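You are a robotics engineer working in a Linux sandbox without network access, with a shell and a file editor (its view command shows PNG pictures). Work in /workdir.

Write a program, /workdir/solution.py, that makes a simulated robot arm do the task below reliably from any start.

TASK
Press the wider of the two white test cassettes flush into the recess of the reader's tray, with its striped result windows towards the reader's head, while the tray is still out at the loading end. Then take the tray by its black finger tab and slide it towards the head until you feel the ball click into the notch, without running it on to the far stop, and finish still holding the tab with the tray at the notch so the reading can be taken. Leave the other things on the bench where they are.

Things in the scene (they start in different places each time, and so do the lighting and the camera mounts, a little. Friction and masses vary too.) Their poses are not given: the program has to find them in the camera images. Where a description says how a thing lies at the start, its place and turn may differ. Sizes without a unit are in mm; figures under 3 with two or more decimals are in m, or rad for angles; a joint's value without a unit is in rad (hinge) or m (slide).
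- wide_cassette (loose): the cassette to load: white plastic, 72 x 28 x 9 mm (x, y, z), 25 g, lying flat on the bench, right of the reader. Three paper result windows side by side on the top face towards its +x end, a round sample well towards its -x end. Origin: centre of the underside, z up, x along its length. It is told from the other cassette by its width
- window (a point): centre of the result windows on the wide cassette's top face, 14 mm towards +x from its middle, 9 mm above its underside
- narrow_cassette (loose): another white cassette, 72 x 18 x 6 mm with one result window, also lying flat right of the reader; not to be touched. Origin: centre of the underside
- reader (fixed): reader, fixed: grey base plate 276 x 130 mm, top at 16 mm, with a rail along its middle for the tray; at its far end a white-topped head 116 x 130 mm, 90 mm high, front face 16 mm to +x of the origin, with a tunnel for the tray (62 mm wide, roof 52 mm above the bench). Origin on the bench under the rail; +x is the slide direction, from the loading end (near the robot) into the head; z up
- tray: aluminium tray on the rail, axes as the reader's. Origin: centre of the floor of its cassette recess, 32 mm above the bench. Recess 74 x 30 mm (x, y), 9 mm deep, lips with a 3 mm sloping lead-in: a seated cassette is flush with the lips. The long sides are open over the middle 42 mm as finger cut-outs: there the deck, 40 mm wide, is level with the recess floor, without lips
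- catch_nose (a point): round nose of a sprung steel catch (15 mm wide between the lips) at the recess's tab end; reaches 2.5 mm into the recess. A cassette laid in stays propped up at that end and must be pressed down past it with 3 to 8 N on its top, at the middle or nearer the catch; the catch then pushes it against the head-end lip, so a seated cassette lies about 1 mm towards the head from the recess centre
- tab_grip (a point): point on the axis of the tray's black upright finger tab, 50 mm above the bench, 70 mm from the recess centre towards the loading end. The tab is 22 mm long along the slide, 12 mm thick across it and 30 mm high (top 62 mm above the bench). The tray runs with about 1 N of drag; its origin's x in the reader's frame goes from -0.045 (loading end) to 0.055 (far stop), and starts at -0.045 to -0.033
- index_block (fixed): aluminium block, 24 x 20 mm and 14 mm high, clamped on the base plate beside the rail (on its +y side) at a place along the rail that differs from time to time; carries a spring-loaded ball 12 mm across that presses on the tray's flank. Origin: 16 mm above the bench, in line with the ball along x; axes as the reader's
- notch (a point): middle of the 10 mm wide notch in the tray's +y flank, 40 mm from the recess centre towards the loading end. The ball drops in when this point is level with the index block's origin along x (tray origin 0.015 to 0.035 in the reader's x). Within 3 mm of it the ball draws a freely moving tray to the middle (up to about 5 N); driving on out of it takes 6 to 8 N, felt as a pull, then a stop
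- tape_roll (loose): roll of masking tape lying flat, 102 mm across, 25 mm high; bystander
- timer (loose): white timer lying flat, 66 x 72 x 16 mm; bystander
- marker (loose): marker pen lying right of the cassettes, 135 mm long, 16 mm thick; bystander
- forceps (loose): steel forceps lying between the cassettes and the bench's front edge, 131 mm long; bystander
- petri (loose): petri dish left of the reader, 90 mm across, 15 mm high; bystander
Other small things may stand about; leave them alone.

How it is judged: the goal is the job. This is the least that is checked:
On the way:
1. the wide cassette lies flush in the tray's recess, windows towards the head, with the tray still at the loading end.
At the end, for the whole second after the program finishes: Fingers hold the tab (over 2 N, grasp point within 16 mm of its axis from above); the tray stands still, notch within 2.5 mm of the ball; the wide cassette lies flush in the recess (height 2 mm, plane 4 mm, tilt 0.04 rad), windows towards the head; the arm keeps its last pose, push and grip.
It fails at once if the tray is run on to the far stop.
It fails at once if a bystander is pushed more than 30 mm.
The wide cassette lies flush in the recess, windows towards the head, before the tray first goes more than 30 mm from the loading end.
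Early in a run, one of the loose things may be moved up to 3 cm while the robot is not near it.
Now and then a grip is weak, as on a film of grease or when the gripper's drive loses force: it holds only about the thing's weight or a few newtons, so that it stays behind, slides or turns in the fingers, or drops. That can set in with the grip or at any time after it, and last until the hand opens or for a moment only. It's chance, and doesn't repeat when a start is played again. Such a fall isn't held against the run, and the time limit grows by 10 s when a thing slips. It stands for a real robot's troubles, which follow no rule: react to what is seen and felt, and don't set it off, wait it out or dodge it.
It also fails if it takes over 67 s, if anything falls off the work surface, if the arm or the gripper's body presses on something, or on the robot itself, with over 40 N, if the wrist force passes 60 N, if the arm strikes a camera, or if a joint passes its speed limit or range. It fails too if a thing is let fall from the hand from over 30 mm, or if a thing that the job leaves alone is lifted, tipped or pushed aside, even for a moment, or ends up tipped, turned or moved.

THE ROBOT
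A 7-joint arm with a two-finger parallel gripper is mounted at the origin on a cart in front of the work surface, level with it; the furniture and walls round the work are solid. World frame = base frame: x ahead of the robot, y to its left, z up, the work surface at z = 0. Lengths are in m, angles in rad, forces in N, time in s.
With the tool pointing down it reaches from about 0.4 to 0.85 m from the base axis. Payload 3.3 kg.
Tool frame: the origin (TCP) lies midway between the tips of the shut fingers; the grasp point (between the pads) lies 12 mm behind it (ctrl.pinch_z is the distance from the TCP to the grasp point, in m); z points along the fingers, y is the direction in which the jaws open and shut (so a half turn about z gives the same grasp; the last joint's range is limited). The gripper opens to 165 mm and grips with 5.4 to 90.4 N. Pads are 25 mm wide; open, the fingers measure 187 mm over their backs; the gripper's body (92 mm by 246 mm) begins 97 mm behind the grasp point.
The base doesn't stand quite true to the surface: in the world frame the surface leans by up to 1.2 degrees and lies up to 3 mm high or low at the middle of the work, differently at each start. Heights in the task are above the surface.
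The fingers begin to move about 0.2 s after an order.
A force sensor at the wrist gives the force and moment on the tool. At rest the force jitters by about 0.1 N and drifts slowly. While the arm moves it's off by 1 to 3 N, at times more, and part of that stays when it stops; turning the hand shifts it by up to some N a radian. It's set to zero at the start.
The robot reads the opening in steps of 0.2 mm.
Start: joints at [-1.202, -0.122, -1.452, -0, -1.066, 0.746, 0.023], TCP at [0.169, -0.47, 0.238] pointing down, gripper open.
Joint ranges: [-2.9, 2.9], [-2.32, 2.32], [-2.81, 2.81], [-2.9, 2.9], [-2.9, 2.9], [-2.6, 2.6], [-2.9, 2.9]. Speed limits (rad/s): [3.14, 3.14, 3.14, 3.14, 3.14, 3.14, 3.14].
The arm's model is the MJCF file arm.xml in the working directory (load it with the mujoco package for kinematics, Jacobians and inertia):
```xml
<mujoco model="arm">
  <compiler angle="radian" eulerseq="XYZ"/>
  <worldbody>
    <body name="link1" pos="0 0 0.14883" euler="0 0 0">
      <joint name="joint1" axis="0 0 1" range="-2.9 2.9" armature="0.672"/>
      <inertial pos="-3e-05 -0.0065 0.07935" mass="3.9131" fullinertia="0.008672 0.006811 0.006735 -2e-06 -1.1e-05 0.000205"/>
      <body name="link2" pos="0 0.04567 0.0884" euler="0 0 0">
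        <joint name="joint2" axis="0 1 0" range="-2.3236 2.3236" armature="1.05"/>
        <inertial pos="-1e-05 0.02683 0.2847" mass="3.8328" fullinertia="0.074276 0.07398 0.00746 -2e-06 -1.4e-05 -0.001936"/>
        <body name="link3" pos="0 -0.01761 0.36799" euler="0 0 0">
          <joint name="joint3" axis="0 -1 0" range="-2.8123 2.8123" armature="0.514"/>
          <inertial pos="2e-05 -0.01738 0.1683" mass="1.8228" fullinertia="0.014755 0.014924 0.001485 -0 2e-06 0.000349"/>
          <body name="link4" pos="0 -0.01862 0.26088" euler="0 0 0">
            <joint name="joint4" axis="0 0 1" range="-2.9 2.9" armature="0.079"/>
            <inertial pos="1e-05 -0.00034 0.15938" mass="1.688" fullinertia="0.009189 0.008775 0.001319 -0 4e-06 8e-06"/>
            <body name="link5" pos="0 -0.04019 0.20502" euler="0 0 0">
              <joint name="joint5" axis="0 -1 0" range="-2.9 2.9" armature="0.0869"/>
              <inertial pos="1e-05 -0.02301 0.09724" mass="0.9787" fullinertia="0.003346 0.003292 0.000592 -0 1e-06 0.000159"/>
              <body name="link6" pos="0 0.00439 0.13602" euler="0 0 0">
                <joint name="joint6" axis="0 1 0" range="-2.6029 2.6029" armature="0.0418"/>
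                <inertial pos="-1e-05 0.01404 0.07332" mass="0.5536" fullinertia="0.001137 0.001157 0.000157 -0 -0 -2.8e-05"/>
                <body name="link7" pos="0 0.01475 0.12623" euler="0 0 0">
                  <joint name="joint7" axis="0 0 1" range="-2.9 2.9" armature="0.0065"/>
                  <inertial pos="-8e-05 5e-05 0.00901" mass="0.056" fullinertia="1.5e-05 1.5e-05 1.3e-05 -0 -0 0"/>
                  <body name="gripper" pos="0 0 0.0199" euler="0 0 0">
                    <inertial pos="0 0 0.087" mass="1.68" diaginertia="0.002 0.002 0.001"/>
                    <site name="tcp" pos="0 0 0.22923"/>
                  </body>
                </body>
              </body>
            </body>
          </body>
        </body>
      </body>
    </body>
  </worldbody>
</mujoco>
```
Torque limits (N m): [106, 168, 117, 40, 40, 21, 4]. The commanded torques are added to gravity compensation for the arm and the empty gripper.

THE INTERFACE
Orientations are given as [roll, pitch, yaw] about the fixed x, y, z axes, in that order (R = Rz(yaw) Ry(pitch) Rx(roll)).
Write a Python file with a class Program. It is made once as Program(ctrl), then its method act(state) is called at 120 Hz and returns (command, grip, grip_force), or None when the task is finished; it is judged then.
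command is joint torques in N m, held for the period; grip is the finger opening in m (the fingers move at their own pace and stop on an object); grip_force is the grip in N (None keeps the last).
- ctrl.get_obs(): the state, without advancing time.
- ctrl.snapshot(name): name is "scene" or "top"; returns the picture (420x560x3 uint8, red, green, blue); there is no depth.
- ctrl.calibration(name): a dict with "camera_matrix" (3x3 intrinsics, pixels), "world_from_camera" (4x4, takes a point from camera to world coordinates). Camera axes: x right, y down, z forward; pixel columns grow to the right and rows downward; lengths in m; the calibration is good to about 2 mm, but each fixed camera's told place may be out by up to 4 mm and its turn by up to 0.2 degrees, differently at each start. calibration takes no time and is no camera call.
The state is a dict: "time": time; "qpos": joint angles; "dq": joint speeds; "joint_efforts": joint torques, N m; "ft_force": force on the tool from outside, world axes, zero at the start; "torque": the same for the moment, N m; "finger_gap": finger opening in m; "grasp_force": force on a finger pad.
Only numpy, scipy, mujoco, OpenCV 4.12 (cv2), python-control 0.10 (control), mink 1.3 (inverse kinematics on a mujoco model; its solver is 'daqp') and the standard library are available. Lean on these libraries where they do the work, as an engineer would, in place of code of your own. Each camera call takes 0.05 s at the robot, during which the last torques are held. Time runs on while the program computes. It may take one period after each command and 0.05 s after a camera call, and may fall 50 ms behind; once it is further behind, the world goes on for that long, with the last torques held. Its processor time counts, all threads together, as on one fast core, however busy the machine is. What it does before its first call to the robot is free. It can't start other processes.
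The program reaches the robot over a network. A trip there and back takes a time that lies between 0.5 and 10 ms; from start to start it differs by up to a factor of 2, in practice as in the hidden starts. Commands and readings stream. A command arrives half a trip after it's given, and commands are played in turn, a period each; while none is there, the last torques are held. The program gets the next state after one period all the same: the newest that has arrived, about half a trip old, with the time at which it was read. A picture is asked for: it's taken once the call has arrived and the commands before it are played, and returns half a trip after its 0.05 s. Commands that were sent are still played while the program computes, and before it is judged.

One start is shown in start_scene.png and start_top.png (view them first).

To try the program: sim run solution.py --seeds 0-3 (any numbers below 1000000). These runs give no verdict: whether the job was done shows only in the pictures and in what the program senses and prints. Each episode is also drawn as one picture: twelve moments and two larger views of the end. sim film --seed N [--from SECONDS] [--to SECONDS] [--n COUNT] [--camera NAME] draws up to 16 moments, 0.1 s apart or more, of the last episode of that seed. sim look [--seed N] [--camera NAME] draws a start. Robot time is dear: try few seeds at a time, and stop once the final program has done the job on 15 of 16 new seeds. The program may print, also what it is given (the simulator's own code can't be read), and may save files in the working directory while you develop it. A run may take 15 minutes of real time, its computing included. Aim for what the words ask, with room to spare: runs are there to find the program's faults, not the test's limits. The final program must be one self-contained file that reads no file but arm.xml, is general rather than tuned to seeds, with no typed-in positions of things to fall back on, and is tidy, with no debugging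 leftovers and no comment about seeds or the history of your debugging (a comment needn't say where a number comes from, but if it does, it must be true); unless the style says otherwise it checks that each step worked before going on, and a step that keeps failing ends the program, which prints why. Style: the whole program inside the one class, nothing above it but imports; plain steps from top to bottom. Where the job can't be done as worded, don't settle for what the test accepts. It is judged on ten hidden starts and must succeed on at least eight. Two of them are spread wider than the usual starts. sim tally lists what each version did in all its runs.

View /workdir/start_scene.png

View /workdir/start_top.png

```bash
cd /workdir; ls -la; sim --help; sim run --help; sim look --help; sim film --help; nproc
```

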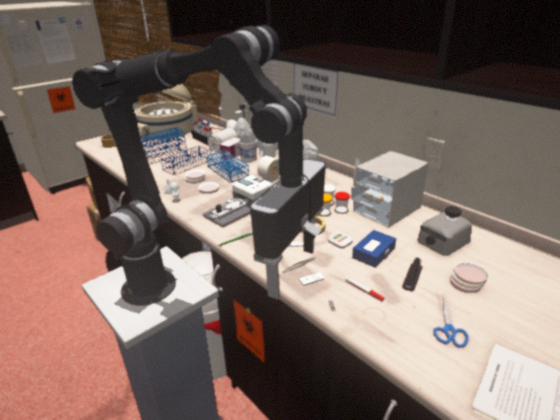

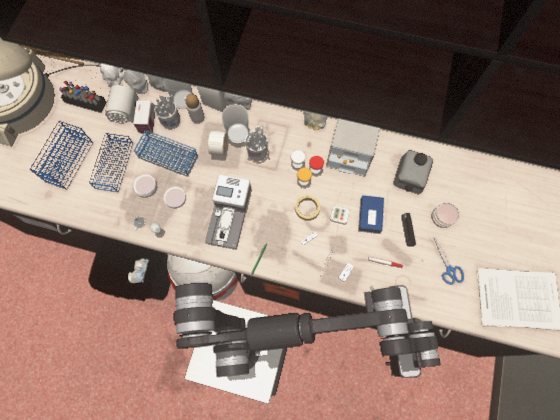

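```text
total 788
drwxr-xr-x  3 agent agent   4096 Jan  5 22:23 .
drwxr-xr-x 23 root  root    4096 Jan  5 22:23 ..
-rw-r--r--  1 agent agent   2413 Jan  1  1970 arm.xml
drwxr-xr-x  2 agent agent   4096 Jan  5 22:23 pics
-rw-r--r--  1 agent agent 383219 Jan  1  1970 start_scene.png
-rw-r--r--  1 agent agent 402953 Jan  1  1970 start_top.png
usage: sim [-h] {run,look,film,tally} ...

positional arguments:
  {run,look,film,tally}

options:
  -h, --help            show this help message and exit
usage: sim run [-h] [--seeds SEEDS] [--film] program

positional arguments:
  program

options:
  -h, --help     show this help message and exit
  --seeds SEEDS
  --film
usage: sim look [-h] [--seed SEED] [--camera CAMERA]

options:
  -h, --help       show this help message and exit
  --seed SEED
  --camera CAMERA
usage: sim film [-h] [--seed SEED] [--from START] [--to STOP] [--n N]
                [--camera CAMERA]

options:
  -h, --help       show this help message and exit
  --seed SEED
  --from START
  --to STOP
  --n N
  --camera CAMERA
4
```

```bash
cd /workdir; mkdir -p d; cat > cap.py <<'E'
import numpy as np, pickle, glob, time
class Program:
    def __init__(s, ctrl):
        d={}
        for n in ('top','scene'):
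            d[n]=[ctrl.snapshot(n) for _ in range(4)]
            d[n+'_cal']=ctrl.calibration(n)
            print(n,d[n+'_cal'])
        print(ctrl.get_obs(), ctrl.pinch_z, [a for a in dir(ctrl) if not a.startswith('_')])
        k='%.5f'%np.array(d['top_cal']['world_from_camera'])[0,3]
        print('key',k)
        pickle.dump(d,open('d/cap_%s.pkl'%k,'wb'))
    def act(s,st): return None
E
sim run cap.py --seeds 0-3; ls d pics; sim look --seed 0; sim look --seed 0 --camera top
```

```text
seed 0: ran (1.75 s)
  peaks (forces smoothed over 0.04 s; joint_speed as a share of its limit): {'wrist_N': 0.78, 'joint_speed': 0.01}
  printed:
    top {'camera_matrix': array([[445.21699318,   0.        , 278.78418817],
           [  0.        , 445.21699318, 212.23609103],
           [  0.        ,   0.        ,   1.        ]]), 'world_from_camera': array([[ 0.28097838, -0.91302781,  0.29568796,  0.01243137],
           [-0.95967129, -0.2643879 ,  0.09555134, -0.17478503],
           [-0.00906471, -0.31061111, -0.95049386,  1.71629893],
           [ 0.        ,  0.        ,  0.        ,  1.        ]])}
    scene {'camera_matrix': array([[410.92091452,   0.        , 275.55831847],
           [  0.        , 410.92091452, 209.48771794],
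           [  0.        ,   0.        ,   1.        ]]), 'world_from_camera': array([[ 0.73503587, -0.36286936,  0.57275484, -0.36206865],
           [-0.67711587, -0.34904218,  0.64782996, -1.01405566],
           [-0.03516205, -0.86399965, -0.50226312,  0.81962581],
           [ 0.        ,  0.        ,  0.        ,  1.        ]])}
    {'time': 0.45, 'qpos': array([-1.20005211, -0.12013949, -1.45447392,  0.00173713, -1.0670708 ,
            0.74831518,  0.02222181]), 'dq': array([-0.00014952, -0.00129244, -0.0002593 , -0.00147313,  0.00075891,
           -0.00296301,  0.00227354]), 'joint_efforts': array([-9.88851800e-02, -2.23094502e+01,  2.69114310e+01, -1.07892770e+00,
            2.74261108e+00, -1.76582673e-02, -9.45512747e-04]), 'ft_force': array([ 0.00081273, -0.28436435, -0.58863271]), 'torque': array([-0.01058464, -0.00501296,  0.00642982]), 'grasp_force': 0.0, 'finger_gap': 0.16516799999999998} 0.0115 ['Unreachable', 'calibration', 'get_obs', 'pinch_z', 'snapshot']
    key 0.01243
seed 1: ran (1.75 s)
  peaks (forces smoothed over 0.04 s; joint_speed as a share of its limit): {'wrist_N': 0.72, 'joint_speed': 0.0}
  printed:
    top {'camera_matrix': array([[445.21699318,   0.        , 278.78418817],
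           [  0.        , 445.21699318, 212.23609103],
           [  0.        ,   0.        ,   1.        ]]), 'world_from_camera': array([[ 0.25508455, -0.93063423,  0.26239628,  0.04250928],
           [-0.96685392, -0.2423534 ,  0.08036368, -0.16523771],
           [-0.01119656, -0.27419841, -0.96160796,  1.72024094],
           [ 0.        ,  0.        ,  0.        ,  1.        ]])}
    scene {'camera_matrix': array([[410.92091452,   0.        , 275.55831847],
           [  0.        , 410.92091452, 209.48771794],
           [  0.        ,   0.        ,   1.        ]]), 'world_from_camera': array([[ 0.74004884, -0.35733114,  0.56977378, -0.33313762],
           [-0.67239547, -0.37475704,  0.63831145, -0.98615307],
           [-0.01456182, -0.85549496, -0.51760635,  0.84731023],
           [ 0.        ,  0.        ,  0.        ,  1.        ]])}
    {'time': 0.45, 'qpos': array([-1.20356315, -0.12014133, -1.454483  ,  0.00164093, -1.06707067,
            0.74613978,  0.02492008]), 'dq': array([-0.00167624, -0.00193435,  0.00125972, -0.00182206, -0.00214155,
            0.00040529,  0.00090587]), 'joint_efforts': array([ 3.63221819e-01, -2.25140100e+01,  2.69134383e+01, -9.21421105e-01,
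            2.73314875e+00, -1.13479957e-02,  6.57488972e-03]), 'ft_force': array([-0.18016493,  0.17588001, -0.52831103]), 'torque': array([-0.00890012,  0.01158657,  0.00103757]), 'grasp_force': 0.0, 'finger_gap': 0.16516799999999998} 0.0115 ['Unreachable', 'calibration', 'get_obs', 'pinch_z', 'snapshot']
    key 0.04251
seed 2: ran (1.73 s)
  peaks (forces smoothed over 0.04 s; joint_speed as a share of its limit): {'wrist_N': 0.77, 'joint_speed': 0.01}
  printed:
    top {'camera_matrix': array([[445.21699318,   0.        , 278.78418817],
           [  0.        , 445.21699318, 212.23609103],
           [  0.        ,   0.        ,   1.        ]]), 'world_from_camera': array([[ 0.25853661, -0.92018936,  0.29395641, -0.00750808],
           [-0.96574421, -0.2391877 ,  0.10063483, -0.19778188],
           [-0.02229234, -0.30990449, -0.95050632,  1.73408571],
           [ 0.        ,  0.        ,  0.        ,  1.        ]])}
    scene {'camera_matrix': array([[410.92091452,   0.        , 275.55831847],
           [  0.        , 410.92091452, 209.48771794],
           [  0.        ,   0.        ,   1.        ]]), 'world_from_camera': array([[ 0.74383856, -0.33726102,  0.57702617, -0.36929951],
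           [-0.66835387, -0.37185561,  0.64422551, -1.01829215],
           [-0.00270173, -0.86485745, -0.50201025,  0.82075479],
           [ 0.        ,  0.        ,  0.        ,  1.        ]])}
    {'time': 0.4333, 'qpos': array([-1.20004217, -0.12013583, -1.45447485,  0.00174736, -1.06708868,
            0.74833259,  0.02196049]), 'dq': array([ 0.00231075,  0.00067951,  0.00262583,  0.00119241, -0.00097704,
            0.00015455, -0.00021569]), 'joint_efforts': array([-2.09571400e-01, -2.22761622e+01,  2.69084032e+01, -1.09535101e+00,
            2.76234217e+00, -2.83929023e-02,  9.77412564e-03]), 'ft_force': array([ 0.2968326 , -0.44540118, -0.84013784]), 'torque': array([-0.01032837, -0.03075946, -0.01230313]), 'grasp_force': 0.0, 'finger_gap': 0.16516799999999998} 0.0115 ['Unreachable', 'calibration', 'get_obs', 'pinch_z', 'snapshot']
    key -0.00751
seed 3: ran (1.74 s)
  peaks (forces smoothed over 0.04 s; joint_speed as a share of its limit): {'wrist_N': 0.9, 'joint_speed': 0.0}
  printed:
    top {'camera_matrix': array([[445.21699318,   0.        , 278.78418817],
           [  0.        , 445.21699318, 212.23609103],
           [  0.        ,   0.        ,   1.        ]]), 'world_from_camera': array([[ 2.94319844e-01, -9.06971653e-01,  3.01294291e-01,
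            -2.02139800e-02],
           [-9.55705513e-01, -2.78758708e-01,  9.44486917e-02,
            -1.84184364e-01],
           [-1.67387885e-03, -3.15746739e-01, -9.48842028e-01,
             1.72052067e+00],
           [ 0.00000000e+00,  0.00000000e+00,  0.00000000e+00,
             1.00000000e+00]])}
    scene {'camera_matrix': array([[410.92091452,   0.        , 275.55831847],
           [  0.        , 410.92091452, 209.48771794],
           [  0.        ,   0.        ,   1.        ]]), 'world_from_camera': array([[ 0.75852466, -0.29871353,  0.57914642, -0.37393515],
           [-0.65075624, -0.39361775,  0.64929299, -1.00033453],
           [ 0.03400971, -0.86938789, -0.49295846,  0.81680331],
           [ 0.        ,  0.        ,  0.        ,  1.        ]])}
    {'time': 0.4417, 'qpos': array([-1.19998503, -0.12009572, -1.45449818,  0.00187368, -1.06709692,
            0.74386559,  0.02205034]), 'dq': array([-0.00104724,  0.00150901,  0.00188905, -0.00168917, -0.00017855,
            0.0011502 , -0.00053502]), 'joint_efforts': array([-4.55131352e-01, -2.27411819e+01,  2.69165549e+01, -1.20393535e+00,
            2.68394296e+00,  1.13490376e-02, -6.68238215e-03]), 'ft_force': array([-0.32384204,  0.06511507, -0.7603141 ]), 'torque': array([-0.01039626,  0.04205619,  0.00065212]), 'grasp_force': 0.0, 'finger_gap': 0.16516799999999998} 0.0115 ['Unreachable', 'calibration', 'get_obs', 'pinch_z', 'snapshot']
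    key -0.02021
4 run
d:
cap_-0.00751.pkl
cap_-0.02021.pkl
cap_0.01243.pkl
cap_0.04251.pkl

pics:
picture: /workdir/pics/look_1.png
picture: /workdir/pics/look_2.png
```

```bash
cd /workdir; mv d/cap_0.01243.pkl d/s0.pkl; mv d/cap_0.04251.pkl d/s1.pkl; mv d/cap_-0.00751.pkl d/s2.pkl; mv d/cap_-0.02021.pkl d/s3.pkl
cat > v.py <<'E'
import numpy as np, pickle, cv2
def ortho(im,cal,z,x0,x1,y0,y1,res):
    K=cal['camera_matrix'];T=np.linalg.inv(cal['world_from_camera'])
    X,Y=np.meshgrid(np.arange(x1,x0,-res),np.arange(y1,y0,-res),indexing='ij')
    P=np.stack([X,Y,X*0+z],-1)@T[:3,:3].T+T[:3,3]
    u=P@K.T;u=(u[...,:2]/u[...,2:]).astype(np.float32)
    return cv2.remap(im.astype(np.float32),u[...,0],u[...,1],cv2.INTER_CUBIC)
def save(n,im): cv2.imwrite(n,np.clip(im,0,255).astype(np.uint8)[...,::-1])
if __name__=='__main__':
  o=[]
  for s in range(4):
    d=pickle.load(open(f'd/s{s}.pkl','rb'))
    a=np.array(d['top'],float);print(a.std(0,ddof=1)[180:280,200:400].mean())
    o.append(ortho(a.mean(0),d['top_cal'],0.01,.3,.9,-.55,.35,.001))
  save('o.png',np.vstack([np.hstack(o[:2]),np.hstack(o[2:])]))
E
python3 v.py; python3 -c "
import cv2;print(cv2.imread('pics/look_1.png').shape,cv2.imread('pics/look_2.png').shape)"
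```

View /workdir/o.png

View /workdir/pics/look_1.png

```text
1.234087885378222
1.3305660501904097
1.2585726921099605
1.2744033619988937
(420, 560, 3) (420, 560, 3)
```

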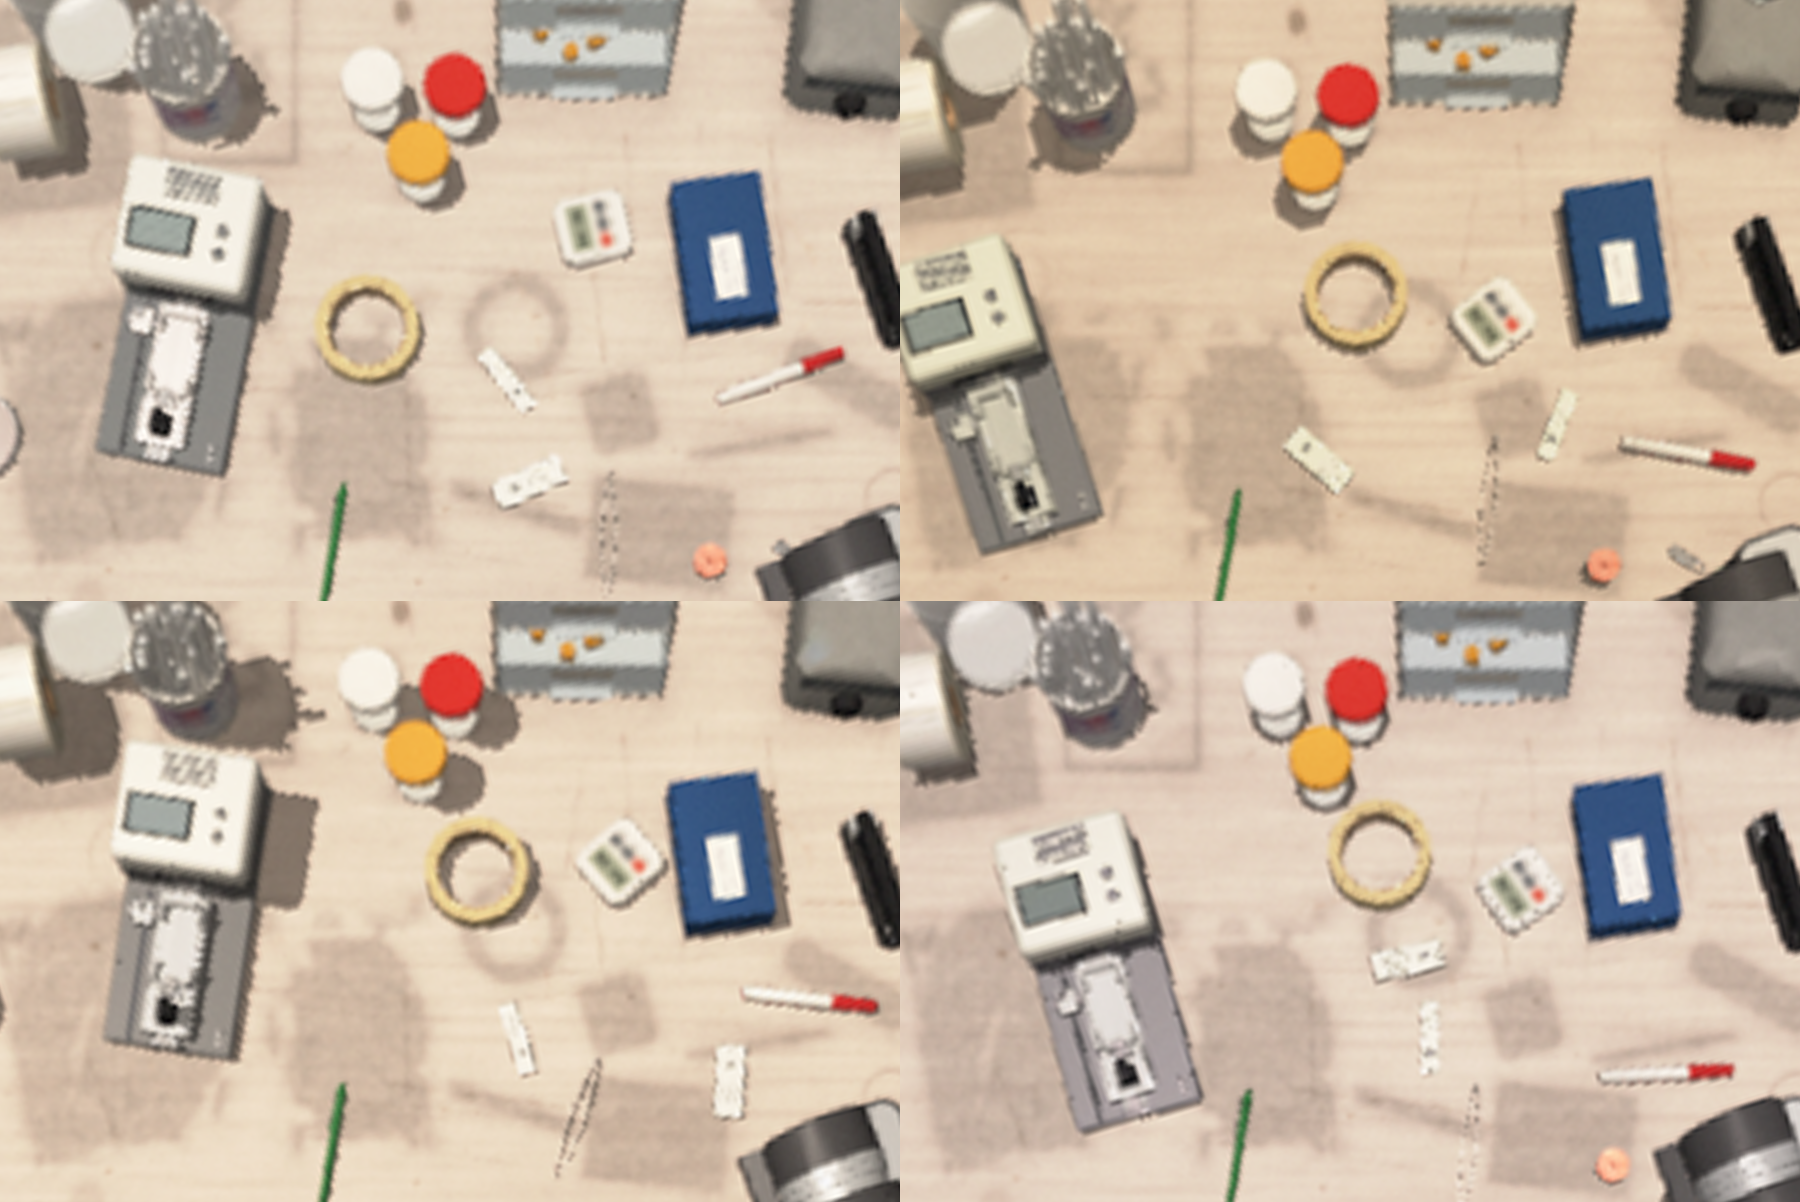

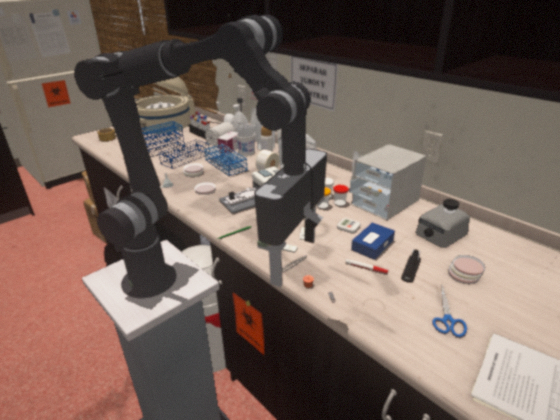

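```bash
cd /workdir; cat > v2.py <<'E'
from v import *
c=[(530,482),(418,460),(730,482),(508,362)]
r=[(180,330),(95,400),(185,310),(195,380)]
o=[];o2=[]
for s in range(4):
    d=pickle.load(open(f'd/s{s}.pkl','rb'))
    a=np.array(d['top'],float).mean(0)
    def px(p,cal):
        q=np.linalg.inv(cal['world_from_camera'])@np.r_[p,1];u=cal['camera_matrix']@q[:3];return (u[:2]/u[2]).round().astype(int)
    u,v=px([.9-c[s][1]/1000,.35-c[s][0]/1000,.01],d['top_cal'])
    cr=a[v-14:v+14,u-14:u+14];print(cr.max((0,1)))
    o.append(cv2.resize((cr-150)*2.4,None,fx=16,fy=16,interpolation=cv2.INTER_NEAREST))
    u,v=px([.9-r[s][1]/1000,.35-r[s][0]/1000,.01],d['top_cal'])
    o2.append(cv2.resize(a[v-45:v+45,u-28:u+28],None,fx=8,fy=8,interpolation=cv2.INTER_NEAREST))
save('o.png',np.vstack([np.hstack(o),np.hstack(o2)]))
E
python3 v2.py; ls pics
```

View /workdir/o.png

```text
[248.5  245.25 238.25]
[240.75 236.5  220.25]
[248.   243.25 234.75]
[246.75 243.25 236.  ]
look_1.png
look_2.png
```

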